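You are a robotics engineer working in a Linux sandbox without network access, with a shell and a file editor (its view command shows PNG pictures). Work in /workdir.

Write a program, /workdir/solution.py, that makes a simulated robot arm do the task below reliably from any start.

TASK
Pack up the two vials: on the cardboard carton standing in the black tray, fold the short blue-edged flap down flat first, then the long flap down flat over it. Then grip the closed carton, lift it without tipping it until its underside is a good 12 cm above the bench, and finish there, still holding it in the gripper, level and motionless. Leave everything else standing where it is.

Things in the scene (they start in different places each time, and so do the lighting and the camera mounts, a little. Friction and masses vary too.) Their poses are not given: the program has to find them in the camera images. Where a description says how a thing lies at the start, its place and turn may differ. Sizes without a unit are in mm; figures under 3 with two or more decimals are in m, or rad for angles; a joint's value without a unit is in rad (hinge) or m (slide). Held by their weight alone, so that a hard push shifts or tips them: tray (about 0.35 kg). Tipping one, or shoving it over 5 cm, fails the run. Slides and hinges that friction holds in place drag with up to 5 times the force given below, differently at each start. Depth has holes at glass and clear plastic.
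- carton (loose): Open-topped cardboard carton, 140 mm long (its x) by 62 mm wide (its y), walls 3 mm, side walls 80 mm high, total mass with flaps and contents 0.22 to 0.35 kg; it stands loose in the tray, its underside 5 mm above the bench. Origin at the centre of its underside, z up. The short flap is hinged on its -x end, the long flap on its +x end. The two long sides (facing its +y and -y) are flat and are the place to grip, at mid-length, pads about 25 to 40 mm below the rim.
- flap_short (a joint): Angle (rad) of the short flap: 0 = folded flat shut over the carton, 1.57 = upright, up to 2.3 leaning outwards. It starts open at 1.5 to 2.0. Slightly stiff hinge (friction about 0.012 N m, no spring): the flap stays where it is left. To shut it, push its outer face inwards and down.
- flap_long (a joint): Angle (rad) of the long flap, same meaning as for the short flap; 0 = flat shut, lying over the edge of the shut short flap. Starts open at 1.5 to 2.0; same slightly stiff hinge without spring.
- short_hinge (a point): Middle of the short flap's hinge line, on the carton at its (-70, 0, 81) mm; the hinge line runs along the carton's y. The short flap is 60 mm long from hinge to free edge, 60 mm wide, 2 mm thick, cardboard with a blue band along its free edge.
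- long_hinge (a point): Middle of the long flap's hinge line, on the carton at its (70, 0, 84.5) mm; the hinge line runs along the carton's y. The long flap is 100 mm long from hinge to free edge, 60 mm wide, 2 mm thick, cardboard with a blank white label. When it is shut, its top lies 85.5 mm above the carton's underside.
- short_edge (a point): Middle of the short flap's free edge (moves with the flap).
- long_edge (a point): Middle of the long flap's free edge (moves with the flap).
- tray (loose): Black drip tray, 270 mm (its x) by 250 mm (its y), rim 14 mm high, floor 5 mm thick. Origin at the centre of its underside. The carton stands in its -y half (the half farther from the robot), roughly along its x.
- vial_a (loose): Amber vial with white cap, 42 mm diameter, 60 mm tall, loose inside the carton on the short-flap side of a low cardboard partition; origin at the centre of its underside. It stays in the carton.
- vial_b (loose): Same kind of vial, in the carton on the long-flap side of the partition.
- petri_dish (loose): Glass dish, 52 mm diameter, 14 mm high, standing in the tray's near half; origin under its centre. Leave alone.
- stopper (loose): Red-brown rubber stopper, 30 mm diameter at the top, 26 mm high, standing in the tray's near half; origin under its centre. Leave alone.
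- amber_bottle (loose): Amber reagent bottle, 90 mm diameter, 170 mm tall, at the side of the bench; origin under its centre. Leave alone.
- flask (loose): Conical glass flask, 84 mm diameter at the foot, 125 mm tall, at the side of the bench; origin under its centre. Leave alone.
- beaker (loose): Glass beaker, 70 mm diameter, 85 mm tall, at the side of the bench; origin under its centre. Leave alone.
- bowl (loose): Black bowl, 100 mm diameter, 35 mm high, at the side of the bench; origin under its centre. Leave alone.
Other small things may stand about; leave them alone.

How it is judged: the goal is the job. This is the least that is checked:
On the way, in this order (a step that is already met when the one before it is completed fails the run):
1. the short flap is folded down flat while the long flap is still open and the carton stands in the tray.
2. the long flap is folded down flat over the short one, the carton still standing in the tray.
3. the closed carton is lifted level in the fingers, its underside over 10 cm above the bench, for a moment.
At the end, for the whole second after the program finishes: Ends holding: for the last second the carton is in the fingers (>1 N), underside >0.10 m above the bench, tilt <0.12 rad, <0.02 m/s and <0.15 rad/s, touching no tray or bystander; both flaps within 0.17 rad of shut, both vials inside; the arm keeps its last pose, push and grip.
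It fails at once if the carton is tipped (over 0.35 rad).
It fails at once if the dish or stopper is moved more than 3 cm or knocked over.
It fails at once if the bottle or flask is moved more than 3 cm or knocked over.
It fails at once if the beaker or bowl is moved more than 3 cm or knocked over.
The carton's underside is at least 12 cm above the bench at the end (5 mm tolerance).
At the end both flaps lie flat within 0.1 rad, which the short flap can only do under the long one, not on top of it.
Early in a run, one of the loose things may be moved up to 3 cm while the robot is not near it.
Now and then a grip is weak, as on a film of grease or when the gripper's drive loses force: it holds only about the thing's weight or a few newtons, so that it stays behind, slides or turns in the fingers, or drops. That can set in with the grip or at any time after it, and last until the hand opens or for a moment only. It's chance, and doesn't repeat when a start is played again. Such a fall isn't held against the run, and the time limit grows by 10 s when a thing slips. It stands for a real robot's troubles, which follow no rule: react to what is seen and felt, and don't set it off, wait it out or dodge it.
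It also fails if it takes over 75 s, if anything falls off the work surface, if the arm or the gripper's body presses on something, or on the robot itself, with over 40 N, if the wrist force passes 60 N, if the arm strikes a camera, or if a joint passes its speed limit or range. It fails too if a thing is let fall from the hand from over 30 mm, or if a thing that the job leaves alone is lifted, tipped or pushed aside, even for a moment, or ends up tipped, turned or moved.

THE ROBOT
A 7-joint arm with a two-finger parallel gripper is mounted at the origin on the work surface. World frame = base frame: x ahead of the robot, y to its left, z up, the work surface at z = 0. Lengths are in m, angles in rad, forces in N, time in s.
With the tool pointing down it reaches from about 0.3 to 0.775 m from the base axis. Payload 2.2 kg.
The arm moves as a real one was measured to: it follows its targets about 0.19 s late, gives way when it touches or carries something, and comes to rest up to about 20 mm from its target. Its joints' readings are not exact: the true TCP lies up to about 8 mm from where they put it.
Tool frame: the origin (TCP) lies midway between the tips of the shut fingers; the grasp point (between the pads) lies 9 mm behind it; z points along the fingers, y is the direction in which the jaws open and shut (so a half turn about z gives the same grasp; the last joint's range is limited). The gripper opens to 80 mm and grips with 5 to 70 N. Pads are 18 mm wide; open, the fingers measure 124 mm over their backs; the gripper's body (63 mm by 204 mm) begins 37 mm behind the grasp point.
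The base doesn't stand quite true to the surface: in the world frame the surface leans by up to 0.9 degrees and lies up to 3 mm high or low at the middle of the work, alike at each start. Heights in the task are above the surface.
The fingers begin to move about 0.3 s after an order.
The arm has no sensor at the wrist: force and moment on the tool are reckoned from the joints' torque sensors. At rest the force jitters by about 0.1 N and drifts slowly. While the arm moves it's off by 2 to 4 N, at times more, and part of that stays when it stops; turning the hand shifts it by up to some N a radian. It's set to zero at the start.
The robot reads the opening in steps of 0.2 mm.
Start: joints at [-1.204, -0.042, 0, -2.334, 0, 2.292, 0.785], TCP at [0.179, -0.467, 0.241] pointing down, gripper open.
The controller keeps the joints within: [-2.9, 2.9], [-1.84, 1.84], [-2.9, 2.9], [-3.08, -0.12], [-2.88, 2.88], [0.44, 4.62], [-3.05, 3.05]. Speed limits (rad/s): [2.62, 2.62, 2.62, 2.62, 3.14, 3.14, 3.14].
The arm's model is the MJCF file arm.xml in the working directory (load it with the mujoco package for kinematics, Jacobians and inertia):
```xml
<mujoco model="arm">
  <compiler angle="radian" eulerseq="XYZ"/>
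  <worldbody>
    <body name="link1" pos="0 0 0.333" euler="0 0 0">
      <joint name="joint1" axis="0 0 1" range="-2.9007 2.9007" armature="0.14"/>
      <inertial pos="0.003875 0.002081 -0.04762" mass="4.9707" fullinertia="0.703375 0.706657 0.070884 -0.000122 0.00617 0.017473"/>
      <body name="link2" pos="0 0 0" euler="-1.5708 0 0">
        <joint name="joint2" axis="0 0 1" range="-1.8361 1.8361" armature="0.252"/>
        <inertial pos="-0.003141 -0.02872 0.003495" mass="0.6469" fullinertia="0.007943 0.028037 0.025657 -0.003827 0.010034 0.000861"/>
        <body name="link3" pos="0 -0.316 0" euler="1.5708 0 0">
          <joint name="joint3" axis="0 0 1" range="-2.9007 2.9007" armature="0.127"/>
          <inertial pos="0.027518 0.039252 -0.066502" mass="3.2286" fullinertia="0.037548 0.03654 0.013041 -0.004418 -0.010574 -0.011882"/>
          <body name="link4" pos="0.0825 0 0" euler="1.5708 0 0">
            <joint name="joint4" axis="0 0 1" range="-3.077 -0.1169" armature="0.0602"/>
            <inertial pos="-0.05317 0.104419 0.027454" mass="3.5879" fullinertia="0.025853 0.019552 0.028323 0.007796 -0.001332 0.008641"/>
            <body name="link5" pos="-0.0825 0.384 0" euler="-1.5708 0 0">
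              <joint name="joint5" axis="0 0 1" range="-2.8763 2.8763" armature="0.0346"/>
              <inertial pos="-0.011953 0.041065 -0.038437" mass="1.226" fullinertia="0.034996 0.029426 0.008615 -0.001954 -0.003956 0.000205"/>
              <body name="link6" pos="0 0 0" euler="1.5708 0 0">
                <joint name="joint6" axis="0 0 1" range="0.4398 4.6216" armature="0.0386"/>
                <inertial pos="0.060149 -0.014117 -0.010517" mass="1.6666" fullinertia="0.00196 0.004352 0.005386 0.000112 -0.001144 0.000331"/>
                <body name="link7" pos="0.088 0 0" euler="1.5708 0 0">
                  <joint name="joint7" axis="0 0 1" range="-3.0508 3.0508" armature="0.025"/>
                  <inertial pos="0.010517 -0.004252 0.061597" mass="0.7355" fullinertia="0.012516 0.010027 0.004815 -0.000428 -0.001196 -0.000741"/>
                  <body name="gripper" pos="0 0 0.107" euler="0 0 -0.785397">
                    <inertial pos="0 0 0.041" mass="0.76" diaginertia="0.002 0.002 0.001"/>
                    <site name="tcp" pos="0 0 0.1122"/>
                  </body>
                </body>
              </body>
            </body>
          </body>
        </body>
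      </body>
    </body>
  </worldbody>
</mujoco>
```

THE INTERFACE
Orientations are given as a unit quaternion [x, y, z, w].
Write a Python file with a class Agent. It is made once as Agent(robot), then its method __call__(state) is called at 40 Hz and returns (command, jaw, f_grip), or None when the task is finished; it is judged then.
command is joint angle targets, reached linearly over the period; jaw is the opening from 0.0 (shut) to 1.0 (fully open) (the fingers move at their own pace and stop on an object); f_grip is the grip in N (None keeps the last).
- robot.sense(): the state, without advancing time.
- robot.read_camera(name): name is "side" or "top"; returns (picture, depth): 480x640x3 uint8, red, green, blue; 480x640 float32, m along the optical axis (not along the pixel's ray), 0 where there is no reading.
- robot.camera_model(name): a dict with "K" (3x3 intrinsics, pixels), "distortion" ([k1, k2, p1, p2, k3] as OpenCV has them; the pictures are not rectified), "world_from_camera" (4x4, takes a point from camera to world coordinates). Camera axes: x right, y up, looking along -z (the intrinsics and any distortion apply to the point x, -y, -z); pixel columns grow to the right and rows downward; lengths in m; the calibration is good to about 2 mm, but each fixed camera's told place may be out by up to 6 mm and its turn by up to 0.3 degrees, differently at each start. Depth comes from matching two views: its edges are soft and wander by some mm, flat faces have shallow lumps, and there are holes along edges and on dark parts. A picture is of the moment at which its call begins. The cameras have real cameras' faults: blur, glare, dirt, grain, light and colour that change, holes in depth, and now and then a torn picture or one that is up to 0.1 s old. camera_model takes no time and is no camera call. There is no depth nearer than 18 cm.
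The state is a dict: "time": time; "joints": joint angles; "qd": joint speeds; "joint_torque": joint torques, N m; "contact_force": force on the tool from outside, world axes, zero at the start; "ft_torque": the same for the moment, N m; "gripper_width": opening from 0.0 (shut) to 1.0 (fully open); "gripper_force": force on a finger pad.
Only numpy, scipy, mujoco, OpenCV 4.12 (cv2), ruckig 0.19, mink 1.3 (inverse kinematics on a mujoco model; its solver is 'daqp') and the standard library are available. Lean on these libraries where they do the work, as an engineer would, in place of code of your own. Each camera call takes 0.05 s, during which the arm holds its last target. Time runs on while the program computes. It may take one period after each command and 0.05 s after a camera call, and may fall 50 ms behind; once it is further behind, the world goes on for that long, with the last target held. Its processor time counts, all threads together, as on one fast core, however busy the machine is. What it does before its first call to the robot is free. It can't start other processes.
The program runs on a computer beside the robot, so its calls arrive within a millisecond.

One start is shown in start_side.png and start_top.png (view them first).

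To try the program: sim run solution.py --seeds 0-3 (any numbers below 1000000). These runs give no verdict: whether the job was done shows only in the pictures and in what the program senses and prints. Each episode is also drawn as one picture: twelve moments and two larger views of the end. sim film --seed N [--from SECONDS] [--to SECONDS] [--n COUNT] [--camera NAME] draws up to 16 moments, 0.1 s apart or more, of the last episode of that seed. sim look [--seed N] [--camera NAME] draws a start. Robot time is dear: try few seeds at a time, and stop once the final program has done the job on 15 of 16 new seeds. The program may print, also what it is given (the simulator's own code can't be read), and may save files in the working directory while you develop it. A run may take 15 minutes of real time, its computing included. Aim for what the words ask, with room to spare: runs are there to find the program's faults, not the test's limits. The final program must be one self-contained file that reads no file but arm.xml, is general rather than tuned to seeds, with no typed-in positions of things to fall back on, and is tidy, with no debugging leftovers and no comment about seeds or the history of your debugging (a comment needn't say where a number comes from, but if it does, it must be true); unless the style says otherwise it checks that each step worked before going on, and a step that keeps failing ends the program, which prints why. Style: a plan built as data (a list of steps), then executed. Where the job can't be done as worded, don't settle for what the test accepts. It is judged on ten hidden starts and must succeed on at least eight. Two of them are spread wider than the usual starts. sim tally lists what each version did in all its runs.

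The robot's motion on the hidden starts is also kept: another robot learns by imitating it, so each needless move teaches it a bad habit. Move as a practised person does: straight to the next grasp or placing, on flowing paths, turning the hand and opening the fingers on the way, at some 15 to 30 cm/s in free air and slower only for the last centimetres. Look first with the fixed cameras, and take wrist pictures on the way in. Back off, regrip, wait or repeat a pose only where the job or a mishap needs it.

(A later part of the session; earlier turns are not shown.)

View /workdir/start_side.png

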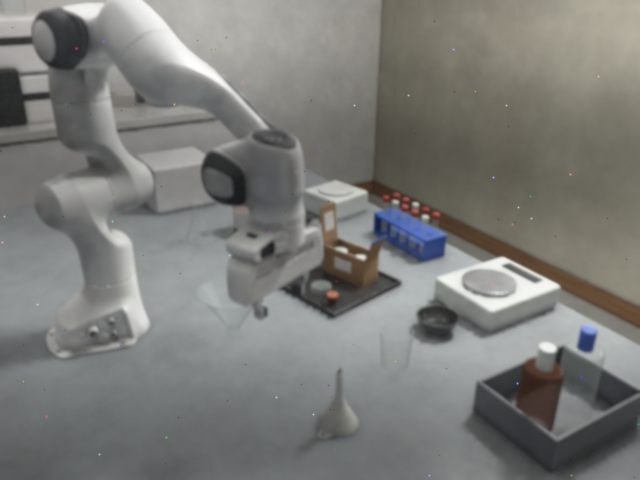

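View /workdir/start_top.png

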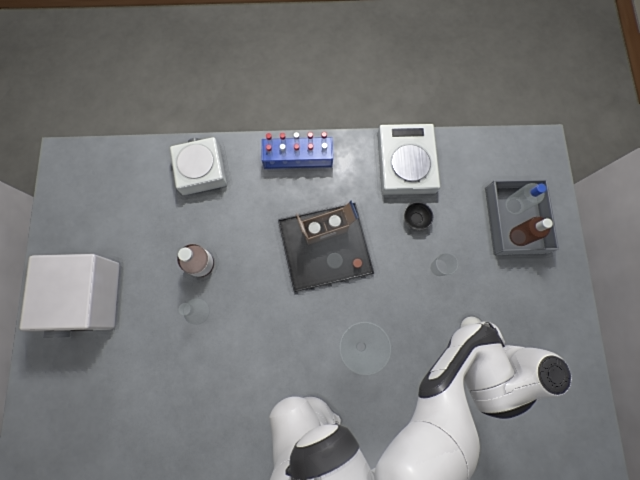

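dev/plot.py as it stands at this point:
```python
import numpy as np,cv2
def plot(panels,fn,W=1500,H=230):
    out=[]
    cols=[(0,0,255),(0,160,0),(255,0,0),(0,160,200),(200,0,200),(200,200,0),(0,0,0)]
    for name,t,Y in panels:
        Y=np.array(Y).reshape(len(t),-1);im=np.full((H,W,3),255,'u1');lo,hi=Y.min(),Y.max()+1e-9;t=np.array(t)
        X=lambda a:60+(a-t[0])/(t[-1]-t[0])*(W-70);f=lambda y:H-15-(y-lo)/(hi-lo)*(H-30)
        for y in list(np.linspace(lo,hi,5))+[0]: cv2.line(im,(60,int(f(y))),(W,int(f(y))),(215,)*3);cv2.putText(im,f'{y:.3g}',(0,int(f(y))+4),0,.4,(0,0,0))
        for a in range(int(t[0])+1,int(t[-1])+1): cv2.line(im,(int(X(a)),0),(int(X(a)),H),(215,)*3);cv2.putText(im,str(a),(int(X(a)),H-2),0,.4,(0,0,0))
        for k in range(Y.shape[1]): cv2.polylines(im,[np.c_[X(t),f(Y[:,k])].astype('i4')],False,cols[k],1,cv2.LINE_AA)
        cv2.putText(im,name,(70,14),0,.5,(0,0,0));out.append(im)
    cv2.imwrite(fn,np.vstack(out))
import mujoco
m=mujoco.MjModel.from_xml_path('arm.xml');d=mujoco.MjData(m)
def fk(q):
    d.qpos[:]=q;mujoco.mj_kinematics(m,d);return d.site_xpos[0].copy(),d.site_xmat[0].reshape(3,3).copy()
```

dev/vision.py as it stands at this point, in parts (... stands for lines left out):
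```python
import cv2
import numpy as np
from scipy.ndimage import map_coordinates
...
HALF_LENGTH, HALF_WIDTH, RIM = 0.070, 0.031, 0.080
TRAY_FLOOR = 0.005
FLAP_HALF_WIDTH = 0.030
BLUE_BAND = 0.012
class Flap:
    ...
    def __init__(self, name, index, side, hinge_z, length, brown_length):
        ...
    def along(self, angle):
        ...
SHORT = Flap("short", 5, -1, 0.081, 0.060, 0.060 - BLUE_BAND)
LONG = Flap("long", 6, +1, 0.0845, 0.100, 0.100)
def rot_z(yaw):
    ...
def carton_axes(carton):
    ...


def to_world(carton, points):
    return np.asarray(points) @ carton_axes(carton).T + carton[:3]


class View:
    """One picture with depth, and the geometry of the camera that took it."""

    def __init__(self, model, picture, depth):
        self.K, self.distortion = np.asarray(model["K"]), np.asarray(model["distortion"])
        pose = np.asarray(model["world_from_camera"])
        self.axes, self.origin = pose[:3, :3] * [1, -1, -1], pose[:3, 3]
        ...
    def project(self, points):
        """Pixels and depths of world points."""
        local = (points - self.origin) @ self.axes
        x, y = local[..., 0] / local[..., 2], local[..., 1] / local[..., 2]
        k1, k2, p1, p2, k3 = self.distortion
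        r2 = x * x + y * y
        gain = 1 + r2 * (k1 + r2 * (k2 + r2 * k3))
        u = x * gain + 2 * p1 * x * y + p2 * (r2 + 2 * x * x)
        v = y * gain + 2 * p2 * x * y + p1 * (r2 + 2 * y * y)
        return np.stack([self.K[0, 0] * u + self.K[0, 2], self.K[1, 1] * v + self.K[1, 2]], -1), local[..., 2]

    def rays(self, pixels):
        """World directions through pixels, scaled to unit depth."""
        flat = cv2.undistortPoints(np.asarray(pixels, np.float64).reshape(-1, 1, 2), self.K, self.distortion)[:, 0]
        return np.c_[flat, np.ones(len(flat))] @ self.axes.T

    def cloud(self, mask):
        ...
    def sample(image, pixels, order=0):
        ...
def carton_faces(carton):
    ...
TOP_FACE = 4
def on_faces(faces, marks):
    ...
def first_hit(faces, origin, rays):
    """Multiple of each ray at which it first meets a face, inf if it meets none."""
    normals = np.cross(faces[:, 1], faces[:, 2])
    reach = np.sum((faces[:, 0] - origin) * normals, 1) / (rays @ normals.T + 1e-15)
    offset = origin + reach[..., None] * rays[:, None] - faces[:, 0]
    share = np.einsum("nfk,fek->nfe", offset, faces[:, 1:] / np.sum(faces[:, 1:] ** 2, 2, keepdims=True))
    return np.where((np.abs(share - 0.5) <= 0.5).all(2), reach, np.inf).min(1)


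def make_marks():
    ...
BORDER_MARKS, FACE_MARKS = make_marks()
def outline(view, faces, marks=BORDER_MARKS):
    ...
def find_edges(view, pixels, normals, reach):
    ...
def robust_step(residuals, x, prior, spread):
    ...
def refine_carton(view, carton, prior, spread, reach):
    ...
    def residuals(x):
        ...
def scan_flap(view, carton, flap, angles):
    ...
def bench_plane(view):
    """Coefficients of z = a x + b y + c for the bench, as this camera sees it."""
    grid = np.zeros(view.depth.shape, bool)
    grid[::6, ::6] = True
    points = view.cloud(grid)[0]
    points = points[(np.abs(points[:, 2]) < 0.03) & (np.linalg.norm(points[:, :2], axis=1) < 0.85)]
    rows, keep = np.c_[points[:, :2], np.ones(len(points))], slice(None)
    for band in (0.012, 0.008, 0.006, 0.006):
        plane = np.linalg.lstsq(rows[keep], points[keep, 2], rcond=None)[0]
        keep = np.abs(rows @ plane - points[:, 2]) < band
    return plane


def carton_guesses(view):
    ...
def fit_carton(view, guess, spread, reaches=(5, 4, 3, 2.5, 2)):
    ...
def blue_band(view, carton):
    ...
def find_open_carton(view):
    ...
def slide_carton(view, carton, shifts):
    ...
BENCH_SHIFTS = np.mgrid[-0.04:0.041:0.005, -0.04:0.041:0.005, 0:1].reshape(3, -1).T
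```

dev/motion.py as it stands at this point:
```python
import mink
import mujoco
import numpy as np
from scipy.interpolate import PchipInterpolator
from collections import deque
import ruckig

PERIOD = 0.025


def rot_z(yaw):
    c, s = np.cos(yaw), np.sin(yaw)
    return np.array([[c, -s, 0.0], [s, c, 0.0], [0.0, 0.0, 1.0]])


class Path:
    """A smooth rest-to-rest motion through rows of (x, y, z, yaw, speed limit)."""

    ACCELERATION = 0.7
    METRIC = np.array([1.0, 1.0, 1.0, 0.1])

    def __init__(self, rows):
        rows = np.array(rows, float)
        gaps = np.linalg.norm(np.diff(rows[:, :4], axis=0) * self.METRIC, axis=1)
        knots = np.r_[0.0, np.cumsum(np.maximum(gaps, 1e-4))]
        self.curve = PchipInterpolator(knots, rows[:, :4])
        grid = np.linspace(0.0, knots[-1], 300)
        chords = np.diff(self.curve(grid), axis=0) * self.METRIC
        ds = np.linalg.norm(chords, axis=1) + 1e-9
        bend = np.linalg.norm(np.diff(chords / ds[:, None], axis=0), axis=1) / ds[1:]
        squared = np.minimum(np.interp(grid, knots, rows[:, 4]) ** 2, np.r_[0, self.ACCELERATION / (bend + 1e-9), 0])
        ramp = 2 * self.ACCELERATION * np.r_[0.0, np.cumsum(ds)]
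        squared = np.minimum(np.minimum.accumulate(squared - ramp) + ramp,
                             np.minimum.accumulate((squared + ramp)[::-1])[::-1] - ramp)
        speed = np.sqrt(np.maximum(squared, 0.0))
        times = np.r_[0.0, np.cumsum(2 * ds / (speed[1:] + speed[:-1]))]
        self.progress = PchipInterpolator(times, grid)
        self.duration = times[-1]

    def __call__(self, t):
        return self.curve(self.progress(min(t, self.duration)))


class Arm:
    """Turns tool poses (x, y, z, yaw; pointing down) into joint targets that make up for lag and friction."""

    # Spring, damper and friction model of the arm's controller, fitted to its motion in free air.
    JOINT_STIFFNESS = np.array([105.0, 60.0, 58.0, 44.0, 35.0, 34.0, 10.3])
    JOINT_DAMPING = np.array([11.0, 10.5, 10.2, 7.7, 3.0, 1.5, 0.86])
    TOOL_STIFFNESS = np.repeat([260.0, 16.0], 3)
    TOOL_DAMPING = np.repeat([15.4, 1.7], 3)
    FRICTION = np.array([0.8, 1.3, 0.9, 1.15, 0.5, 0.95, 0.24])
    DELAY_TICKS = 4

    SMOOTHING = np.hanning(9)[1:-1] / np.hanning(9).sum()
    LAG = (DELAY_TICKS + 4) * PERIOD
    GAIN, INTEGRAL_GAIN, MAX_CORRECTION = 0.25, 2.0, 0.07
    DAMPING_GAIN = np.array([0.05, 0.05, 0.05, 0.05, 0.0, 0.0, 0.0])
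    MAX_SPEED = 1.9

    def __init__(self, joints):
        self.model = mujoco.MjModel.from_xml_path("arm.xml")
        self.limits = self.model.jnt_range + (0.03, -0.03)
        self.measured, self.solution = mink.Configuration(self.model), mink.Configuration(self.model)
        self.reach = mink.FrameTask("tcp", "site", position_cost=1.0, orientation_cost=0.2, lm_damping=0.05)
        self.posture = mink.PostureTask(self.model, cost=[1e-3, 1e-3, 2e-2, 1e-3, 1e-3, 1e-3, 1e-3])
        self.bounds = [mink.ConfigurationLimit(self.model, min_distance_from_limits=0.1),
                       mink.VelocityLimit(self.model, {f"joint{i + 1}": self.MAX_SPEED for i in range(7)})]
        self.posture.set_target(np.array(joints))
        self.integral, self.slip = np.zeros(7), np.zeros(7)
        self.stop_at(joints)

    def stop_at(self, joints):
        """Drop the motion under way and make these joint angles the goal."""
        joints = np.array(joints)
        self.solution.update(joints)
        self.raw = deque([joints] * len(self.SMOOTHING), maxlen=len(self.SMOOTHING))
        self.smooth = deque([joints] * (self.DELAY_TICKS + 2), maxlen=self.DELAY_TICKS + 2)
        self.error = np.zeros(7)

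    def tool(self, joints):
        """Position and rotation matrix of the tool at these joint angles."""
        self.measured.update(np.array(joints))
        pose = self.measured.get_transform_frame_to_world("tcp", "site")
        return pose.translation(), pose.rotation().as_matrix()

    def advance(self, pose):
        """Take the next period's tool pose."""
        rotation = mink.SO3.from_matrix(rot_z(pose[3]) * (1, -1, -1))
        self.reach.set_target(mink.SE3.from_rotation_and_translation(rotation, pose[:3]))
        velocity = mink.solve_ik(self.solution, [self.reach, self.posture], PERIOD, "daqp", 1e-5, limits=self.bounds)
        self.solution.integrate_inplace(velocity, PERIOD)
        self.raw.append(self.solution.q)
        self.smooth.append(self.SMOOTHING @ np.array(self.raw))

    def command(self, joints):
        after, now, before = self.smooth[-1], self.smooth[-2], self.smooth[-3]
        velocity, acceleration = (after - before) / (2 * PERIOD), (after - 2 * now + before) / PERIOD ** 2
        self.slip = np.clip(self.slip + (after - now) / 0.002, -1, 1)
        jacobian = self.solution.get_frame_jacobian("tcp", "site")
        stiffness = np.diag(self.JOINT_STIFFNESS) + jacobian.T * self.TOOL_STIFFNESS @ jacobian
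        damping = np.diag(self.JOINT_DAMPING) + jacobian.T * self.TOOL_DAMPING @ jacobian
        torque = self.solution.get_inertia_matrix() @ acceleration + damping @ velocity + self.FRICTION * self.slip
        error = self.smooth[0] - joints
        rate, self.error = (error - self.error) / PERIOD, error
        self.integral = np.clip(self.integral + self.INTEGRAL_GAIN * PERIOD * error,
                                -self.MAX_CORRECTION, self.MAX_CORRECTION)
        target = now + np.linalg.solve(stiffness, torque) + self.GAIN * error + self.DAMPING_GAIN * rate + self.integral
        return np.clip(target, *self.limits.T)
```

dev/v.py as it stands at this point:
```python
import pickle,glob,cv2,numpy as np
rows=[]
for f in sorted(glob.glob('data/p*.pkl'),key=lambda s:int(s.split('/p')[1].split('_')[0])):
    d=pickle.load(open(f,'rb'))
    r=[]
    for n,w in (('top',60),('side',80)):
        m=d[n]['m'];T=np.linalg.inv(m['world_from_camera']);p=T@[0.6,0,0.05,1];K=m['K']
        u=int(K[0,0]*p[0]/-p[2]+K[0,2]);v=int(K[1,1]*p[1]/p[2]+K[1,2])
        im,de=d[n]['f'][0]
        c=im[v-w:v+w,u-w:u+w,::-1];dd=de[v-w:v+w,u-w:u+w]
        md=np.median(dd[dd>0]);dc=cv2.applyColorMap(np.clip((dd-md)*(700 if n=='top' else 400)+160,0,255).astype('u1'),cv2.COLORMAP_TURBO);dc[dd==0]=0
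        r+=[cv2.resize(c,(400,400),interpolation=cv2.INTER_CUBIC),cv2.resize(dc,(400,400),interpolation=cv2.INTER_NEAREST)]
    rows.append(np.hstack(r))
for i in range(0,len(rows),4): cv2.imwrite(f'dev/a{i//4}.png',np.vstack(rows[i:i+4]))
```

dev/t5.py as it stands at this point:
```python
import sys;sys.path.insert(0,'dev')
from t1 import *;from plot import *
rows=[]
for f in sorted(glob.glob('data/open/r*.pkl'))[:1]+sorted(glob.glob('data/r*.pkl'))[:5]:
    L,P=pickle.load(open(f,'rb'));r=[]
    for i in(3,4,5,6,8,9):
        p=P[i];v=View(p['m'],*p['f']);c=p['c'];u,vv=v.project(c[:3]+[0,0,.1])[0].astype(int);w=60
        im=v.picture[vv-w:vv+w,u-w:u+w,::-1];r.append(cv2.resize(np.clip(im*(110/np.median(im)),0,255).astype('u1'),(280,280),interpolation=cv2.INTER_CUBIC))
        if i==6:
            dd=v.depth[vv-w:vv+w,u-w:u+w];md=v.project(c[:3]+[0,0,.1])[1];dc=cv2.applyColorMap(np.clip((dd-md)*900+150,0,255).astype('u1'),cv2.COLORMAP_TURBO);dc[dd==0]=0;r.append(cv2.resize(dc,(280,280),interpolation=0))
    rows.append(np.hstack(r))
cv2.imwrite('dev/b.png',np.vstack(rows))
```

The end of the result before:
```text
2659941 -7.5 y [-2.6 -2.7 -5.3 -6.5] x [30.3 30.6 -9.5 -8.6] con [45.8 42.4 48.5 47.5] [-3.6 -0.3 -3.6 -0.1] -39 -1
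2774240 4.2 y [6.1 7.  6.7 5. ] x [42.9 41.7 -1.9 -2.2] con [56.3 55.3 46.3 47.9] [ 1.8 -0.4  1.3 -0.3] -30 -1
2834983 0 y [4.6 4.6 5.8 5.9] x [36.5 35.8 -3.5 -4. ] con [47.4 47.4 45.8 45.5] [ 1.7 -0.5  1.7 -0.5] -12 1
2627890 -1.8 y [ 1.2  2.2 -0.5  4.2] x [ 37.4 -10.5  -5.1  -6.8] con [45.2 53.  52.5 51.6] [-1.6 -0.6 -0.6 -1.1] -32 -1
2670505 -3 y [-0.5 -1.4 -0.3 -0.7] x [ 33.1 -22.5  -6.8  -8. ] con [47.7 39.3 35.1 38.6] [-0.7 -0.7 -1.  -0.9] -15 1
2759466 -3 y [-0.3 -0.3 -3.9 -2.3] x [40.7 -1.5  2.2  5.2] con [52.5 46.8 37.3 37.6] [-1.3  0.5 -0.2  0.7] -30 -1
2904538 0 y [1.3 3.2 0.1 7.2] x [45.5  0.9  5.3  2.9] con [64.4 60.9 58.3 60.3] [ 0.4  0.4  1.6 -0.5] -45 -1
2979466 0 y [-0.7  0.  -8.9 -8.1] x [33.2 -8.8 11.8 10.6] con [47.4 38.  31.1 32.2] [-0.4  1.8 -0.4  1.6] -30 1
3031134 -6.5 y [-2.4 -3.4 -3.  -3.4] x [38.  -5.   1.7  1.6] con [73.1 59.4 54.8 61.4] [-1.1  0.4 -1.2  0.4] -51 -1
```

```bash
cd /workdir; cat > solution.py <<'E'
"""Fold the two flaps of a carton shut, grip the carton and hold it up.

The top camera finds the carton. The side camera follows it while the arm hides it from above, and
sights a finger pad against it, which takes the cameras' and the arm's errors out of the grasp.
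Heights come from touch. The job is a list of steps, each an action with a check; after a failed
check the arm lets go, looks, and the list is built again from what is left to do.
"""
from collections import Counter, deque, namedtuple
from functools import partial

import cv2
import mink
import mujoco
import numpy as np
import ruckig
from scipy.interpolate import PchipInterpolator
from scipy.ndimage import map_coordinates

PERIOD = 0.025

# ---------------------------------------------------------------------------------- the carton

# Sizes in the carton's frame: origin under its centre, x towards the long flap's hinge.
HALF_LENGTH, HALF_WIDTH, RIM, LID_TOP = 0.070, 0.031, 0.080, 0.0855
FLAP_HALF_WIDTH, BLUE_BAND = 0.030, 0.012
TRAY_FLOOR = 0.005

# An estimate of the carton is the vector (x, y, z, yaw, pitch, short flap angle, long flap angle).
YAW, PITCH = 3, 4


class Flap:
    """A flap hinged on the carton's end at side * HALF_LENGTH; its angle is estimate[index]."""

    def __init__(self, name, index, side, hinge_height, length, brown_length):
        self.name, self.index, self.side = name, index, side
        self.hinge = np.array([side * HALF_LENGTH, 0.0, hinge_height])
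        self.length, self.brown_length = length, brown_length
        self.shut_top = hinge_height + 0.001

    def along(self, angle):
        return np.array([-self.side * np.cos(angle), 0.0, np.sin(angle)])


SHORT = Flap("short", 5, -1, 0.081, 0.060, 0.060 - BLUE_BAND)
LONG = Flap("long", 6, +1, 0.0845, 0.100, 0.100)


def rot_z(yaw):
    c, s = np.cos(yaw), np.sin(yaw)
    return np.array([[c, -s, 0.0], [s, c, 0.0], [0.0, 0.0, 1.0]])


def carton_axes(carton):
    c, s = np.cos(carton[PITCH]), np.sin(carton[PITCH])
    return rot_z(carton[YAW]) @ np.array([[c, 0.0, s], [0.0, 1.0, 0.0], [-s, 0.0, c]])


def to_world(carton, points):
    return np.asarray(points) @ carton_axes(carton).T + carton[:3]


def carton_faces(carton):
    """Rectangles (corner, edge, edge) in the world: four walls, the two flaps, the opening."""
    a, b, h = HALF_LENGTH, HALF_WIDTH, RIM
    faces = [[(-a, y, 0), (2 * a, 0, 0), (0, 0, h)] for y in (-b, b)]
    faces += [[(x, -b, 0), (0, 2 * b, 0), (0, 0, h)] for x in (-a, a)]
    faces += [[flap.hinge - (0, FLAP_HALF_WIDTH, 0), (0, 2 * FLAP_HALF_WIDTH, 0),
               flap.brown_length * flap.along(carton[flap.index])] for flap in (SHORT, LONG)]
    faces += [[(-a, -b, h), (2 * a, 0, 0), (0, 2 * b, 0)]]
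    faces = np.array(faces, float) @ carton_axes(carton).T
    faces[:, 0] += carton[:3]
    return faces


# Marks on the walls and flaps are rows of (face, share of its first edge, share of its second edge);
# those on a border also give the edge that leads out of the face there, and the sense in which it does.
FACE_MARKS = np.array([(face, s, t) for face in range(6)
                       for s in np.linspace(0.25, 0.75, 5) for t in np.linspace(0.25, 0.75, 5)])
BORDER_MARKS = np.array([(face, *((t, end) if edge else (end, t)), edge, 2 * end - 1) for face in range(6)
                         for edge in (0, 1) for end in (0, 1) for t in np.linspace(0.1, 0.9, 9)])


def on_faces(faces, marks):
    face = faces[marks[:, 0].astype(int)]
    return face[:, 0] + marks[:, 1:2] * face[:, 1] + marks[:, 2:3] * face[:, 2]


def first_hit(faces, origin, rays):
    """Multiple of each ray at which it first meets a face, inf if it meets none."""
    normals = np.cross(faces[:, 1], faces[:, 2])
    reach = np.sum((faces[:, 0] - origin) * normals, 1) / (rays @ normals.T + 1e-15)
    offset = origin + reach[..., None] * rays[:, None] - faces[:, 0]
    share = np.einsum("nfk,fek->nfe", offset, faces[:, 1:] / np.sum(faces[:, 1:] ** 2, 2, keepdims=True))
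    return np.where((np.abs(share - 0.5) <= 0.5).all(2), reach, np.inf).min(1)


# -------------------------------------------------------------------------------------- seeing

MIN_SUPPORT = 35  # outline marks that must agree with the picture for a fit to count
START_ANGLES, ALL_ANGLES = np.linspace(1.5, 2.0, 11), np.linspace(0.0, 2.3, 47)
LEVEL_SHIFTS = np.mgrid[-0.04:0.041:0.005, -0.04:0.041:0.005, 0:1].reshape(3, -1).T
DOWNWARD_SHIFTS = np.outer(np.arange(0.0, 0.045, 0.003), (0, 0, -1))


class View:
    """One picture with depth, and the geometry of the camera that took it."""

    def __init__(self, model, picture, depth):
        self.K, self.distortion = np.asarray(model["K"]), np.asarray(model["distortion"])
        pose = np.asarray(model["world_from_camera"])
        self.axes, self.origin = pose[:3, :3] * (1, -1, -1), pose[:3, 3]
        self.picture, self.depth = picture, depth
        self.nearest = cv2.erode(np.where(depth > 0, depth, np.float32(9.0)), np.ones((7, 7), np.uint8))
        # Red minus blue after white balance: near zero on everything grey, high on cardboard.
        grey = np.median(picture[160::8, ::8].reshape(-1, 3), axis=0) + 1.0
        red, blue = (picture[..., c].astype(np.float32) / np.float32(grey[c]) for c in (0, 2))
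        self.warmth = red - blue
        self.brown = self.warmth / (red + blue + 0.1)

    def project(self, points):
        """Pixels and depths of world points."""
        local = (points - self.origin) @ self.axes
        x, y = local[..., 0] / local[..., 2], local[..., 1] / local[..., 2]
        k1, k2, p1, p2, k3 = self.distortion
        r2 = x * x + y * y
        gain = 1 + r2 * (k1 + r2 * (k2 + r2 * k3))
        u = x * gain + 2 * p1 * x * y + p2 * (r2 + 2 * x * x)
        v = y * gain + 2 * p2 * x * y + p1 * (r2 + 2 * y * y)
        return np.stack([u, v], -1) * self.K.diagonal()[:2] + self.K[:2, 2], local[..., 2]

    def rays(self, pixels):
        """World directions through pixels, scaled to unit depth."""
        flat = cv2.undistortPoints(np.asarray(pixels, float).reshape(-1, 1, 2), self.K, self.distortion)[:, 0]
        return np.c_[flat, np.ones(len(flat))] @ self.axes.T

    def cloud(self, mask):
        """World points of the masked pixels that have depth, and those pixels' rows and columns."""
        v, u = np.nonzero(mask & (self.depth > 0))
        if not len(v):
            return np.zeros((0, 3)), (v, u)
        return self.origin + self.rays(np.c_[u, v]) * self.depth[v, u, None], (v, u)


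def sample(image, pixels, order=0):
    return map_coordinates(image, [pixels[..., 1], pixels[..., 0]], order=order, mode="nearest")


def outline(view, faces):
    """The border marks on the carton's unhidden outline, with their pixels and outward normals."""
    marks = BORDER_MARKS
    points = on_faces(faces, marks)
    pixels, depth = view.project(points)
    face, edge = marks[:, 0].astype(int), marks[:, 3].astype(int)
    tangents = view.project(points + 0.01 * faces[face, 2 - edge])[0] - pixels
    outward = view.project(points + 0.01 * marks[:, 4:] * faces[face, 1 + edge])[0] - pixels
    normals = tangents[:, ::-1] * (1, -1) / (np.linalg.norm(tangents, axis=1, keepdims=True) + 1e-9)
    normals *= np.sign(np.sum(normals * outward, 1, keepdims=True))
    keep = sample(view.nearest, pixels) > depth - 0.09
    for margin in (0.5, 3.0):
        keep &= np.isinf(first_hit(faces, view.origin, view.rays(pixels + margin * normals)))
    return marks[keep], pixels[keep], normals[keep]


def find_edges(view, pixels, normals, reach):
    """Pixels along each normal to where the cardboard ends, and how marked that step is."""
    steps = np.arange(-reach - 1, reach + 1.1, 0.5)
    tangents = normals[:, ::-1] * (1, -1)
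    grid = (pixels[:, None, None] + steps[:, None, None] * normals[:, None, None]
            + np.array([-1.0, 0.0, 1.0])[:, None] * tangents[:, None, None])
    profile = sample(view.warmth, grid, 1).mean(2)
    drop, steps = profile[:, :-4] - profile[:, 4:], steps[2:-2]
    best = np.argmax(drop * np.exp(-0.5 * (steps / reach) ** 2), 1)
    strength = drop[np.arange(len(best)), best]
    weight = np.maximum(drop - 0.5 * strength[:, None], 0) * (np.abs(steps - steps[best, None]) <= 2) + 1e-9
    return weight @ steps / weight.sum(1), strength


def find_surface(view, faces):
    """The face marks that the depth shows, with their faces' normals and the measured points."""
    points = on_faces(faces, FACE_MARKS)
    pixels, depth = view.project(points)
    measured, rays = sample(view.depth, pixels), (points - view.origin) / depth[:, None]
    normals = np.cross(faces[:, 1], faces[:, 2])[FACE_MARKS[:, 0].astype(int)]
    normals /= np.linalg.norm(normals, axis=1, keepdims=True)
    keep = ((first_hit(faces, view.origin, rays) > depth - 0.001) & (np.abs(measured - depth) < 0.04)
            & (np.abs(np.sum(normals * rays, 1)) > 0.4))
    return FACE_MARKS[keep], normals[keep], (view.origin + rays * measured[:, None])[keep]


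def fit_carton(view, guess, spread):
    """Fit the carton's outline to the picture and its faces to the depth, under a Gaussian prior.

    Returns the estimate and the number of outline marks that agree with it.
    """
    carton, support, stiffness = guess, 0, np.array(spread) ** -2.0
    for reach in (5, 4, 3, 2.5, 2):
        faces = carton_faces(carton)
        border, pixels, normals = outline(view, faces)
        if len(border) < 10:
            return guess, 0
        shift, strength = find_edges(view, pixels, normals, reach)
        clear = strength > max(0.3 * np.median(strength), 0.02)
        border, normals, edges = border[clear], normals[clear], (pixels + shift[:, None] * normals)[clear]
        inner, planes, surface = find_surface(view, faces)

        def misfit(estimate):
            moved = carton_faces(estimate)
            return np.r_[np.sum((view.project(on_faces(moved, border))[0] - edges) * normals, 1) / (0.3 * reach),
                         np.sum((on_faces(moved, inner) - surface) * planes, 1) / 0.006]

        # One Gauss-Newton step with Cauchy weights; the matches are then looked for afresh.
        residual = misfit(carton)
        jacobian = np.stack([(misfit(carton + 1e-5 * e) - residual) / 1e-5 for e in np.eye(len(carton))], 1)
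        weighted = jacobian.T / (1 + residual ** 2)
        carton = carton - np.linalg.solve(weighted @ jacobian + np.diag(stiffness),
                                          weighted @ residual + stiffness * (carton - guess))
        support = int(np.sum(np.abs(shift[clear]) < 1.2))
    return carton, support


def track_carton(view, guess, shifts, spread):
    """The carton fitted from the best of the shifted guesses, or None if it isn't seen there."""
    faces = carton_faces(guess)
    marks, _, normals = outline(view, faces)
    if len(marks) < MIN_SUPPORT:
        return None
    pixels = view.project(on_faces(faces, marks) + shifts[:, None])[0]
    drop = sample(view.brown, pixels - 2 * normals, 1) - sample(view.brown, pixels + 2 * normals, 1)
    best = np.argmax(np.clip(drop, -0.15, 0.15).mean(1) - 0.2 * np.linalg.norm(shifts, axis=1))
    carton, support = fit_carton(view, np.r_[guess[:3] + shifts[best], guess[3:]], spread)
    return carton if support >= MIN_SUPPORT else None


def flap_angle(view, carton, flap, angles):
    """The one of these angles at which the flap best explains the picture and the depth."""
    shares = np.array([(y, r) for y in np.linspace(-0.8, 0.8, 5) for r in np.linspace(0.3, 0.92, 7)])
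    along = np.array([flap.along(angle) for angle in angles])[:, None]
    local = flap.hinge + shares[:, :1] * (0, FLAP_HALF_WIDTH, 0) + flap.brown_length * shares[:, 1:] * along
    pixels, depth = view.project(to_world(carton, local))
    measured = sample(view.depth, pixels)
    gap = measured - depth
    solid = np.where(gap > 0.03, -1.0, np.exp(-0.5 * (gap / 0.008) ** 2)) * (measured > 0)
    brown = np.clip(sample(view.brown, pixels, 1) / 0.15, 0, 1)
    return angles[np.argmax((solid + 0.5 * brown).mean(1))]


def bench_plane(view):
    """Coefficients of z = a x + b y + c for the bench, as this camera sees it."""
    grid = np.zeros(view.depth.shape, bool)
    grid[::6, ::6] = True
    points = view.cloud(grid)[0]
    points = points[(np.abs(points[:, 2]) < 0.03) & (np.linalg.norm(points[:, :2], axis=1) < 0.85)]
    rows, keep = np.c_[points[:, :2], np.ones(len(points))], slice(None)
    for band in (0.012, 0.008, 0.006, 0.006):
        plane = np.linalg.lstsq(rows[keep], points[keep, 2], rcond=None)[0]
        keep = np.abs(rows @ plane - points[:, 2]) < band
    return plane


def carton_guesses(view):
    """Rough estimates, both ways round, for each brown patch of about the carton's size and height."""
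    plane = bench_plane(view)
    points, pixels = view.cloud(cv2.blur(view.brown, (3, 3)) > 0.06)
    height = points[:, 2] - points[:, :2] @ plane[:2] - plane[2]
    raised = (height > 0.035) & (height < RIM + 0.015) & (np.linalg.norm(points[:, :2], axis=1) < 0.9)
    mask = np.zeros(view.depth.shape, np.uint8)
    mask[pixels[0][raised], pixels[1][raised]] = 1
    count, labels = cv2.connectedComponents(cv2.dilate(mask, np.ones((7, 7), np.uint8)))
    for label in range(1, count):
        body = points[raised & (labels[pixels] == label), :2]
        if len(body) < 80:
            continue
        axis = np.linalg.eigh(np.cov(body.T))[1][:, 1]
        frame = np.array([axis, (-axis[1], axis[0])])
        low, high = np.percentile(body @ frame.T, (2, 98), axis=0)
        if 0.10 < high[0] - low[0] < 0.2 and 0.03 < high[1] - low[1] < 0.11:
            centre = (low + high) / 2 @ frame
            z = centre @ plane[:2] + plane[2] + TRAY_FLOOR
            for x, y in (axis, -axis):
                yield np.array([*centre, z, np.arctan2(y, x), 0.0, 0.0, 0.0])


def find_open_carton(view):
    """The open carton in a view from above, or None. The blue band helps to tell its ends apart."""
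    band = np.outer(np.linspace(-0.02, 0.02, 9), (0, 1, 0)) + SHORT.hinge
    best, best_score = None, 2 * MIN_SUPPORT
    for guess in carton_guesses(view):
        for flap in (SHORT, LONG):
            guess[flap.index] = flap_angle(view, guess, flap, START_ANGLES)
        carton, support = fit_carton(view, guess, (0.02, 0.02, 0.002, 0.2, 1e-4, 0.1, 0.1))
        points = to_world(carton, band + (SHORT.length - BLUE_BAND / 2) * SHORT.along(carton[SHORT.index]))
        score = support - 100 * sample(view.brown, view.project(points)[0], 1).mean()
        if score > best_score:
            best, best_score = carton, score
    return best


def find_pad(view, expected):
    """Where a black finger pad is seen near the expected point and at its height, or None."""
    size, zoom = 41, 3
    centre, depth = view.project(expected)
    patch = cv2.getRectSubPix(view.picture, (size, size), tuple(centre), patchType=cv2.CV_32F).max(2)
    patch = cv2.GaussianBlur(cv2.resize(patch, None, fx=zoom, fy=zoom, interpolation=cv2.INTER_CUBIC), (0, 0), 3.5)
    surround = cv2.morphologyEx(patch, cv2.MORPH_CLOSE, cv2.getStructuringElement(cv2.MORPH_ELLIPSE, (31, 31)))
    darkness = (1 - patch / (surround + 1)).ravel()
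    offsets = (np.indices(patch.shape)[::-1].reshape(2, -1).T - size * zoom // 2) / zoom
    miss = np.linalg.norm(offsets, axis=1) * depth / view.K[0, 0]
    best = np.argmax(darkness * np.exp(-0.5 * (miss / 0.014) ** 2))
    if darkness[best] < 0.3 or miss[best] > 0.016:
        return None
    weight = np.maximum(darkness - 0.6 * darkness[best], 0) * (np.linalg.norm(offsets - offsets[best], axis=1) < 4)
    ray = view.rays(centre + weight @ offsets / weight.sum())[0]
    return view.origin + ray * (expected[2] - view.origin[2]) / ray[2]


# -------------------------------------------------------------------------------------- moving

class Path:
    """A smooth rest-to-rest motion through rows of (x, y, z, yaw, speed limit)."""

    ACCELERATION = 0.7
    METRIC = np.array([1.0, 1.0, 1.0, 0.1])

    def __init__(self, rows):
        rows = np.array(rows, float)
        gaps = np.linalg.norm(np.diff(rows[:, :4], axis=0) * self.METRIC, axis=1)
        knots = np.r_[0.0, np.cumsum(np.maximum(gaps, 1e-4))]
        self.curve = PchipInterpolator(knots, rows[:, :4])
        grid = np.linspace(0.0, knots[-1], 300)
        chords = np.diff(self.curve(grid), axis=0) * self.METRIC
        ds = np.linalg.norm(chords, axis=1) + 1e-9
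        bend = np.linalg.norm(np.diff(chords / ds[:, None], axis=0), axis=1) / ds[1:]
        squared = np.minimum(np.interp(grid, knots, rows[:, 4]) ** 2, np.r_[0, self.ACCELERATION / (bend + 1e-9), 0])
        ramp = 2 * self.ACCELERATION * np.r_[0.0, np.cumsum(ds)]
        squared = np.minimum(np.minimum.accumulate(squared - ramp) + ramp,
                             np.minimum.accumulate((squared + ramp)[::-1])[::-1] - ramp)
        speed = np.sqrt(np.maximum(squared, 0.0))
        times = np.r_[0.0, np.cumsum(2 * ds / (speed[1:] + speed[:-1]))]
        self.progress, self.duration = PchipInterpolator(times, grid), times[-1]

    def __call__(self, t):
        return self.curve(self.progress(min(t, self.duration)))


class Glide:
    """A pose (x, y, z, yaw) that follows a jumping target smoothly."""

    def __init__(self, pose):
        self.generator = ruckig.Ruckig(4, PERIOD)
        self.input, self.output = ruckig.InputParameter(4), ruckig.OutputParameter(4)
        self.input.current_position = pose
        self.input.max_velocity = [0.12, 0.12, 0.12, 0.6]
        self.input.max_acceleration = [0.6, 0.6, 0.6, 3.0]
        self.input.max_jerk = [6.0, 6.0, 6.0, 30.0]

    def towards(self, target):
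        self.input.target_position = target
        self.generator.update(self.input, self.output)
        self.output.pass_to_input(self.input)
        return np.array(self.output.new_position)


class Arm:
    """Turns tool poses (x, y, z, yaw; pointing down) into joint targets that make up for lag and friction."""

    # Spring, damper and friction model of the arm's controller, from its motion in free air.
    JOINT_STIFFNESS = np.array([105.0, 60.0, 58.0, 44.0, 35.0, 34.0, 10.3])
    JOINT_DAMPING = np.array([11.0, 10.5, 10.2, 7.7, 3.0, 1.5, 0.86])
    TOOL_STIFFNESS, TOOL_DAMPING = np.repeat([260.0, 16.0], 3), np.repeat([15.4, 1.7], 3)
    FRICTION = np.array([0.8, 1.3, 0.9, 1.15, 0.5, 0.95, 0.24])
    DELAY_PERIODS = 4

    GAIN, INTEGRAL_GAIN, MAX_INTEGRAL = 0.25, 2.0, 0.07
    RATE_GAIN = np.array([0.05, 0.05, 0.05, 0.05, 0.0, 0.0, 0.0])
    SMOOTHING = np.hanning(9)[1:-1] / np.hanning(9).sum()
    MAX_SPEED = 1.9
    STRAIGHTEST_ELBOW = -0.7  # beyond this reach the hand leans instead, clear of the singularity

    def __init__(self, joints):
        model = mujoco.MjModel.from_xml_path("arm.xml")
        self.limits = model.jnt_range + (0.03, -0.03)
        model.jnt_range[3, 1] = self.STRAIGHTEST_ELBOW
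        self.measured, self.solution = mink.Configuration(model), mink.Configuration(model)
        self.reach = mink.FrameTask("tcp", "site", position_cost=1.0, orientation_cost=0.08)
        self.posture = mink.PostureTask(model, cost=[1e-3, 1e-3, 2e-2, 1e-3, 1e-3, 1e-3, 1e-3])
        self.posture.set_target(np.array(joints))
        self.bounds = [mink.ConfigurationLimit(model, gain=0.2, min_distance_from_limits=0.08),
                       mink.VelocityLimit(model, {f"joint{i + 1}": self.MAX_SPEED for i in range(7)})]
        self.integral, self.sliding = np.zeros(7), np.zeros(7)
        self.stop_at(joints)

    def stop_at(self, joints):
        """Drop the motion under way and make these joint angles the goal."""
        joints = np.array(joints)
        self.solution.update(joints)
        self.raw = deque([joints] * len(self.SMOOTHING), maxlen=len(self.SMOOTHING))
        self.smooth = deque([joints] * (self.DELAY_PERIODS + 2), maxlen=self.DELAY_PERIODS + 2)
        self.error = np.zeros(7)

    def tool(self, joints):
        """Position and axes of the tool at these joint angles."""
        self.measured.update(np.array(joints))
        pose = self.measured.get_transform_frame_to_world("tcp", "site")
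        return pose.translation(), pose.rotation().as_matrix()

    def advance(self, pose):
        """Take the tool pose for the next period."""
        rotation = mink.SO3.from_matrix(rot_z(pose[3]) * (1, -1, -1))
        self.reach.set_target(mink.SE3.from_rotation_and_translation(rotation, pose[:3]))
        velocity = mink.solve_ik(self.solution, [self.reach, self.posture], PERIOD, "daqp", 1e-5, limits=self.bounds)
        self.solution.integrate_inplace(velocity, PERIOD)
        self.raw.append(self.solution.q)
        self.smooth.append(self.SMOOTHING @ np.array(self.raw))

    def command(self, joints):
        before, now, after = self.smooth[-3], self.smooth[-2], self.smooth[-1]
        velocity, acceleration = (after - before) / (2 * PERIOD), (after - 2 * now + before) / PERIOD ** 2
        self.sliding = np.clip(self.sliding + (after - now) / 0.002, -1, 1)
        jacobian = self.solution.get_frame_jacobian("tcp", "site")
        stiffness = np.diag(self.JOINT_STIFFNESS) + jacobian.T * self.TOOL_STIFFNESS @ jacobian
        damping = np.diag(self.JOINT_DAMPING) + jacobian.T * self.TOOL_DAMPING @ jacobian
        torque = self.solution.get_inertia_matrix() @ acceleration + damping @ velocity + self.FRICTION * self.sliding

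        error = self.smooth[0] - joints
        rate, self.error = (error - self.error) / PERIOD, error
        self.integral = np.clip(self.integral + self.INTEGRAL_GAIN * PERIOD * error,
                                -self.MAX_INTEGRAL, self.MAX_INTEGRAL)
        feedback = self.GAIN * error + self.RATE_GAIN * rate + self.integral
        return np.clip(now + np.linalg.solve(stiffness, torque) + feedback, *self.limits.T)


# ------------------------------------------------------------------------------------- the job

JAW_RANGE, FINGER_HALF_WIDTH = 0.080, 0.009
PAD_BEHIND_TIP, PAD_HALF_THICKNESS = 0.009, 0.0045
OPEN, PUSHING, SHUT = 1.0, 0.25, 0.0
GRIP_FORCE = 40.0

# Heights of the fingertips above the carton's underside, and the lift.
GRIP_HEIGHT, HOVER_HEIGHT, CLEAR_HEIGHT = 0.046, LID_TOP + 0.015, 0.21
LIFT = 0.14

FAST, BRISK, PUSH, CREEP = 0.28, 0.17, 0.11, 0.03  # m/s
LOOKS_SHUT = 0.3  # rad; the camera tells shut from open, the touch tells flat from nearly flat
MAX_TRIES = 4

Step = namedtuple("Step", "name action check")


def fold_waypoints(flap, angle, start):
    """Fingertip waypoints (x, z, speed) in the carton's frame that take a flap from this angle to flat.

    The finger's leading corner goes round the hinge on a shrinking radius, so that its drag on the
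    flap holds the carton down instead of tipping it, and ends by creeping down below the shut flap.
    """
    hinge, tip = flap.hinge[2], flap.hinge[2] + flap.length
    upright = HALF_LENGTH + FINGER_HALF_WIDTH
    outside = upright - flap.length * min(np.cos(angle), 0.0)
    radius = flap.length * np.sin(max(angle, np.pi / 2)) - 0.015
    way = []
    if angle > 0.6:
        if np.linalg.norm(start[:2]) > 0.25:
            way += [(outside + 0.09, CLEAR_HEIGHT, FAST), (outside + 0.035, hinge + radius + 0.015, BRISK)]
        else:
            if start[2] < tip - 0.05:
                way += [(flap.side * start[0] + 0.04, tip - 0.01, FAST)]
            way += [(0.06, tip + 0.025, FAST), (outside + 0.005, tip + 0.02, BRISK),
                    (outside + 0.025, hinge + radius + 0.012, BRISK)]
        way += [(outside + 0.008, hinge + radius + 0.001, PUSH)]
    for turn, share in ((1.57, 0.98), (1.25, 0.94), (0.95, 0.90), (0.65, 0.88), (0.35, 0.88)):
        if angle > 0.6 or turn < 1.0:
            way += [(upright - share * radius * np.cos(turn), hinge + share * radius * np.sin(turn), PUSH)]
    way += [(upright - 0.88 * radius, hinge + depth, CREEP) for depth in (0.007, -0.016)]
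    return [(flap.side * x, z, speed) for x, z, speed in way]


class Agent:
    """Actions are generators that yield once per control period."""

    def __init__(self, robot):
        self.robot = robot
        self.state = robot.sense()
        self.arm = Arm(self.state["joints"])
        position, axes = self.arm.tool(self.state["joints"])
        self.pose = np.r_[position, np.arctan2(axes[1, 0], axes[0, 0])]  # the tool pose asked of the arm
        self.jaw = OPEN
        self.support = 0.0    # smoothed upward force on the tool
        self.carton = None    # the standing carton, in the coordinates of the arm's joint readings
        self.seen = None      # the same in the side camera's coordinates
        self.sightings = []   # level shifts from the former coordinates to the latter, seen on a finger pad
        self.turn = 0.0       # the tool's yaw relative to the carton's
        self.touch = None     # height in the carton's frame at which the last fold met resistance
        self.grip_width = None
        self.program = self.run()

    def __call__(self, state):
        self.state = state
        self.support += 0.4 * (state["contact_force"][2] - self.support)
        try:
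            next(self.program)
        except StopIteration:
            return None
        return self.arm.command(self.state["joints"]), self.jaw, GRIP_FORCE

    # The plan

    def plan(self):
        """The steps that are left. A check returns what is wrong, or None."""
        folds = [Step(f"fold the {flap.name} flap", partial(self.fold, flap), partial(self.check_fold, flap))
                 for flap in (SHORT, LONG) if self.carton[flap.index] > 0]
        return folds + [Step("reach round the carton", self.straddle, self.check_straddle),
                        Step("grip the carton", self.grip, self.check_grip),
                        Step("lift the carton", self.lift, self.check_lift)]

    def run(self):
        if not self.find_carton():
            print("Stopped: the top camera shows no open carton.")
            return
        steps, failures = self.plan(), Counter()
        while steps:
            step = steps.pop(0)
            yield from step.action()
            trouble = step.check()
            if trouble is None:
                continue
            failures[step.name] += 1
            print(f"Could not {step.name}: {trouble}.")
            obstacle = yield from self.recover()
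            if failures[step.name] == MAX_TRIES:
                obstacle = f"{MAX_TRIES} tries to {step.name} have failed"
            if obstacle:
                print(f"Stopped: {obstacle}.")
                return
            steps = self.plan()
        print("Done: the carton is shut and held up.")

    # Steps and their checks

    def fold(self, flap):
        self.jaw, self.touch = PUSHING, None
        if np.linalg.norm(self.tcp()[:2]) < 0.25:
            yield from self.hold(1.5, until=lambda: self.state["gripper_width"] < 0.5)
        way = fold_waypoints(flap, self.carton[flap.index], self.tcp())
        looks = [(distance, look) for distance, look in
                 ((0.34, self.look_from_top), (0.27, self.look_from_side), (0.18, self.look_from_side))
                 if distance < np.linalg.norm(self.tcp()[:2])]

        def pressing():
            tcp = self.tcp()
            if looks and np.linalg.norm(tcp[:2]) < looks[0][0]:
                looks.pop(0)[1]()
            if abs(tcp[0] - way[-1][0]) < 0.012 and tcp[2] < flap.shut_top + 0.02:
                return self.support > 5.5 or self.state["gripper_force"] > 3.0
            return self.support > 15.0

        if (yield from self.follow(way, until=pressing, linger=0.3)):
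            self.touch = self.tcp()[2]
            yield

    def check_fold(self, flap):
        if self.touch is None:
            return "the fingers came down without meeting it"
        # The first touch is only as sure as the arm's height; later ones are measured from it.
        excess = self.touch - flap.shut_top
        if abs(excess) > (0.011 if flap is SHORT else 0.004):
            return f"the fingers stopped {1000 * excess:+.0f} mm from its shut height"
        self.carton[2] += excess
        self.carton[flap.index] = 0.0
        if flap is LONG:
            self.jaw = OPEN
        views = [view for view in (self.look_from_side(sight_pad=True) for _ in range(1 + (flap is LONG))) if view]
        if views and all(flap_angle(view, self.seen, flap, ALL_ANGLES) > LOOKS_SHUT for view in views):
            return "it still looks open"
        return None

    def straddle(self):
        """Bring the open fingers down on either side of the carton."""
        self.jaw = OPEN
        way = [(0.0, GRIP_HEIGHT, PUSH)]
        if self.tcp()[2] > RIM - 0.01:
            way = [(0.0, HOVER_HEIGHT, BRISK), (0.0, LID_TOP, 0.05), (0.0, RIM - 0.005, 0.06)] + way
            if self.tcp()[2] < HOVER_HEIGHT + 0.01 or self.state["gripper_width"] < 0.7:
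                yield from self.follow([way.pop(0)])
                yield from self.hold(1.5, until=lambda: self.state["gripper_width"] > 0.7)
        moment = np.array(self.state["ft_torque"])

        def landed():
            if self.tcp()[2] < GRIP_HEIGHT + 0.02:
                self.jaw = SHUT
            return self.support > 7.0

        if (yield from self.follow(way, until=landed)) and self.jaw == OPEN:
            # A finger has landed on the lid: the carton lies further towards that finger.
            along, across = rot_z(self.carton[YAW]).T[:2]
            self.carton[:3] += 0.008 * np.sign((self.state["ft_torque"] - moment) @ along) * across

    def check_straddle(self):
        return None if self.tcp()[2] < RIM - 0.015 else "a finger landed on the lid"

    def grip(self):
        self.jaw = SHUT
        yield from self.hold(1.2, until=lambda: self.state["gripper_force"] > 0.8 * GRIP_FORCE)
        self.grip_width = self.width()

    def check_grip(self):
        if abs(self.width() - 2 * HALF_WIDTH) > 0.004 or self.width() < self.grip_width - 0.001:
            return f"the fingers are {1000 * self.width():.1f} mm apart"
        if self.state["gripper_force"] < 0.4 * GRIP_FORCE:
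            return f"the grip is only {self.state['gripper_force']:.0f} N"
        return None

    def lift(self):
        if not (yield from self.follow([(0.0, GRIP_HEIGHT + LIFT, BRISK)], until=self.check_grip, linger=0.4)):
            yield from self.hold(1.0, until=lambda: np.abs(self.state["qd"]).max() < 0.01 or self.check_grip())

    def check_lift(self):
        trouble = self.check_grip()
        if trouble or self.seen is None:
            return trouble
        expected = np.r_[self.seen[:2], self.seen[2] + self.tcp()[2] - GRIP_HEIGHT, self.carton[3:]]
        for _ in range(3):
            held = track_carton(self.view("side"), expected, DOWNWARD_SHIFTS,
                                (0.004, 0.004, 0.01, 0.01, 0.1, 1e-3, 1e-3))
            if held is None:
                trouble = "it isn't seen in the hand"
            elif held[2] < expected[2] - 0.008:
                trouble = f"it has slid {1000 * (expected[2] - held[2]):.0f} mm in the fingers"
            elif abs(held[PITCH]) > 0.07:
                trouble = f"it has turned {held[PITCH]:.2f} rad in the fingers"
            else:
                return self.check_grip()
        return trouble

    def recover(self):
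        """Set down what is held, let go and look again. Returns why the job can't go on, or None."""
        if self.jaw == SHUT:
            if self.width() > 2 * HALF_WIDTH - 0.0015:
                yield from self.follow([(0.0, GRIP_HEIGHT + 0.035, BRISK), (0.0, GRIP_HEIGHT, 0.04)],
                                       until=lambda: self.support > 7.0 or self.width() < 2 * HALF_WIDTH - 0.0015)
            self.jaw = OPEN
            yield from self.hold(1.5, until=lambda: self.state["gripper_width"] > 0.97)
        if self.carton[LONG.index] > 0 or not self.survey() or self.carton[LONG.index] > 0:
            tcp = self.tcp()
            yield from self.follow([(tcp[0], CLEAR_HEIGHT, BRISK)], linger=0.2)
            if not self.survey():
                return "the carton is no longer seen standing in its place"
        if self.carton[SHORT.index] > 0 and self.carton[LONG.index] < 1.2:
            return "the long flap is in the short flap's way"
        return None

    # Looking

    def view(self, name):
        view = View(self.robot.camera_model(name), *self.robot.read_camera(name))
        self.state = self.robot.sense()
        return view

    def find_carton(self):
        for _ in range(5):
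            self.carton = find_open_carton(self.view("top"))
            if self.carton is not None:
                break
        else:
            return False
        self.carton[2] = TRAY_FLOOR
        # Of the ways round that keep the last joint well within its range, take the smallest turn.
        last_joint = np.pi / 4 + np.arctan2(self.carton[1], self.carton[0]) - self.carton[YAW]
        self.turn = min((turn for turn in np.pi * np.arange(-2, 3) if abs(last_joint - turn) < 2.6),
                        key=lambda turn: abs(self.carton[YAW] + turn - self.pose[3]))
        return True

    def look_from_top(self):
        """Follow the carton if it has been moved since the start."""
        found = find_open_carton(self.view("top"))
        if found is not None:
            turned = (found[YAW] - self.carton[YAW] + np.pi) % (2 * np.pi) - np.pi
            if np.linalg.norm(found[:2] - self.carton[:2]) < 0.05 and abs(turned) < 0.5:
                self.carton[:2] = found[:2]
                self.carton[YAW] += turned

    def look_from_side(self, sight_pad=False):
        """Follow the standing carton's movements. Returns the view if the carton is seen in it."""
        position, axes = self.arm.tool(self.state["joints"])
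        width, view, first = self.width(), self.view("side"), self.seen is None
        guess = np.r_[(self.carton if first else self.seen)[:3], self.carton[3:]]
        flaps = [0.1 if self.carton[flap.index] > 0 else 1e-3 for flap in (SHORT, LONG)]
        seen = track_carton(view, guess, LEVEL_SHIFTS, (0.01, 0.01, 0.01 if first else 1e-4, 0.05, 1e-4, *flaps))
        if seen is None:
            return None
        # Between the two cameras a small difference is their error rather than a movement.
        moved, turned = seen[:2] - guess[:2], seen[YAW] - guess[YAW]
        if not first or np.linalg.norm(moved) > 0.022:
            self.carton[:2] += moved
        self.carton[YAW] += turned - np.clip(turned, -0.06, 0.06)
        self.seen = seen
        if sight_pad:
            self.align(view, position, axes, width)
        return view

    def align(self, view, position, axes, width):
        """Correct the carton's place across the fingers from where the camera sees the far pad."""
        across = axes[:, 1] * np.sign((position - view.origin) @ axes[:, 1])
        pad = position + (width / 2 + PAD_HALF_THICKNESS) * across - PAD_BEHIND_TIP * axes[:, 2]
        shift = self.seen[:3] - self.carton[:3]
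        sighted = find_pad(view, pad + shift)
        if sighted is not None:
            self.sightings.append(sighted - pad)
            self.carton[:2] += (shift @ across - np.median(np.array(self.sightings) @ across)) * across[:2]

    def survey(self):
        """Find the carton and its flaps' angles again after a mishap. Returns whether it is seen."""
        for _ in range(3):
            view = self.look_from_side()
            if view:
                for flap in (SHORT, LONG):
                    angle = flap_angle(view, self.seen, flap, ALL_ANGLES)
                    if angle > LOOKS_SHUT or self.carton[flap.index] > 0:
                        self.carton[flap.index] = max(angle, 0.1)
                return True
        return False

    # Moving

    def tcp(self):
        """The fingertips in the standing carton's frame."""
        return (self.arm.tool(self.state["joints"])[0] - self.carton[:3]) @ rot_z(self.carton[YAW])

    def width(self):
        return self.state["gripper_width"] * JAW_RANGE

    def follow(self, waypoints, until=None, linger=0.0):
        """Move through (x, z, speed) in the carton's frame, keeping up with news of the carton's place.

        Halts where it is and returns True as soon as until() holds.
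        """
        offset = self.pose - self.carton[:4]
        start = (*offset[:3] @ rot_z(self.carton[YAW]), offset[3], waypoints[0][2])
        path = Path([start] + [(x, 0.0, z, self.turn, speed) for x, z, speed in waypoints])
        frame, t, clock = Glide(self.carton[:4]), 0.0, self.state["time"] - PERIOD
        while t < path.duration + linger:
            # More than one period has passed if a picture was taken.
            for _ in range(int(np.clip(round((self.state["time"] - clock) / PERIOD), 1, 4))):
                t += PERIOD
                origin, local = frame.towards(self.carton[:4]), path(t)
                self.pose = origin + np.r_[rot_z(origin[3]) @ local[:3], local[3]]
                self.arm.advance(self.pose)
            clock = self.state["time"]
            yield
            if until and until():
                self.arm.stop_at(self.state["joints"])
                self.pose[:3] = self.arm.tool(self.state["joints"])[0]
                return True
        return False

    def hold(self, seconds, until):
        end = self.state["time"] + seconds
        while self.state["time"] < end and not until():
            self.arm.advance(self.pose)
            yield
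E
cat > dev/t10.py <<'E'
import sys;sys.path[:0]=['.','dev']
import pickle,glob
from solution import *;from plot import fk
np.set_printoptions(precision=3,suppress=True,linewidth=190)
for f in sorted(glob.glob('data/p*.pkl')):
    d=pickle.load(open(f,'rb'));print(f[5:8],[round(find_open_carton(View(d['top']['m'],*x))[3],2) for x in d['top']['f']],end='; ')
print()
for f in sorted(glob.glob('data/open/r*.pkl'))+sorted(glob.glob('data/r*.pkl')):
    L,P=pickle.load(open(f,'rb'));V=[View(p['m'],*p['f']) for p in P];c=find_open_carton(V[0]);c0=c.copy()
    s=track_carton(V[2],c,LEVEL_SHIFTS,(.01,.01,.01,.05,1e-4,.1,.1));out=[]
    for i in(3,4,5,6,8):
        g=np.r_[s[:3],c[3:]]
        if i>3:g[5]=0
        if i>4:g[6]=0
        s=track_carton(V[i],g,LEVEL_SHIFTS,(.01,.01,1e-4,.05,1e-4,*[.1 if a>0 else 1e-3 for a in g[5:]]))
        out.append(tuple(float(round(flap_angle(V[i],s,fl,ALL_ANGLES),2)) for fl in(SHORT,LONG)))
        if i==5:s5=s
    e=np.r_[s5[:2],s5[2]+fk(P[9]['st']['joints'])[0][2]-fk(P[8]['st']['joints'])[0][2],c[3],0,0,0]
    h=track_carton(V[9],e,DOWNWARD_SHIFTS,(0.004, 0.004, 0.01, 0.01, 0.1, 1e-3, 1e-3))
    print(f[5:],out,(h-e)[:5])
E
python dev/t10.py
```

```text
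p0_ [np.float64(1.14), np.float64(1.14), np.float64(1.14), np.float64(1.14)]; p10 [np.float64(1.52), np.float64(1.5), np.float64(1.52), np.float64(1.53)]; p11 [np.float64(1.48), np.float64(1.48), np.float64(1.48), np.float64(1.48)]; p1_ [np.float64(1.47), np.float64(1.47), np.float64(1.46), np.float64(1.47)]; p2_ [np.float64(1.73), np.float64(1.73), np.float64(1.73), np.float64(1.73)]; 
Traceback (most recent call last):
  File "/workdir/dev/t10.py", line 6, in <module>
    d=pickle.load(open(f,'rb'));print(f[5:8],[round(find_open_carton(View(d['top']['m'],*x))[3],2) for x in d['top']['f']],end='; ')
                                                    ~~~~~~~~~~~~~~~~~~~~~~~~~~~~~~~~~~~~~~~~^^^
TypeError: 'NoneType' object is not subscriptable
```

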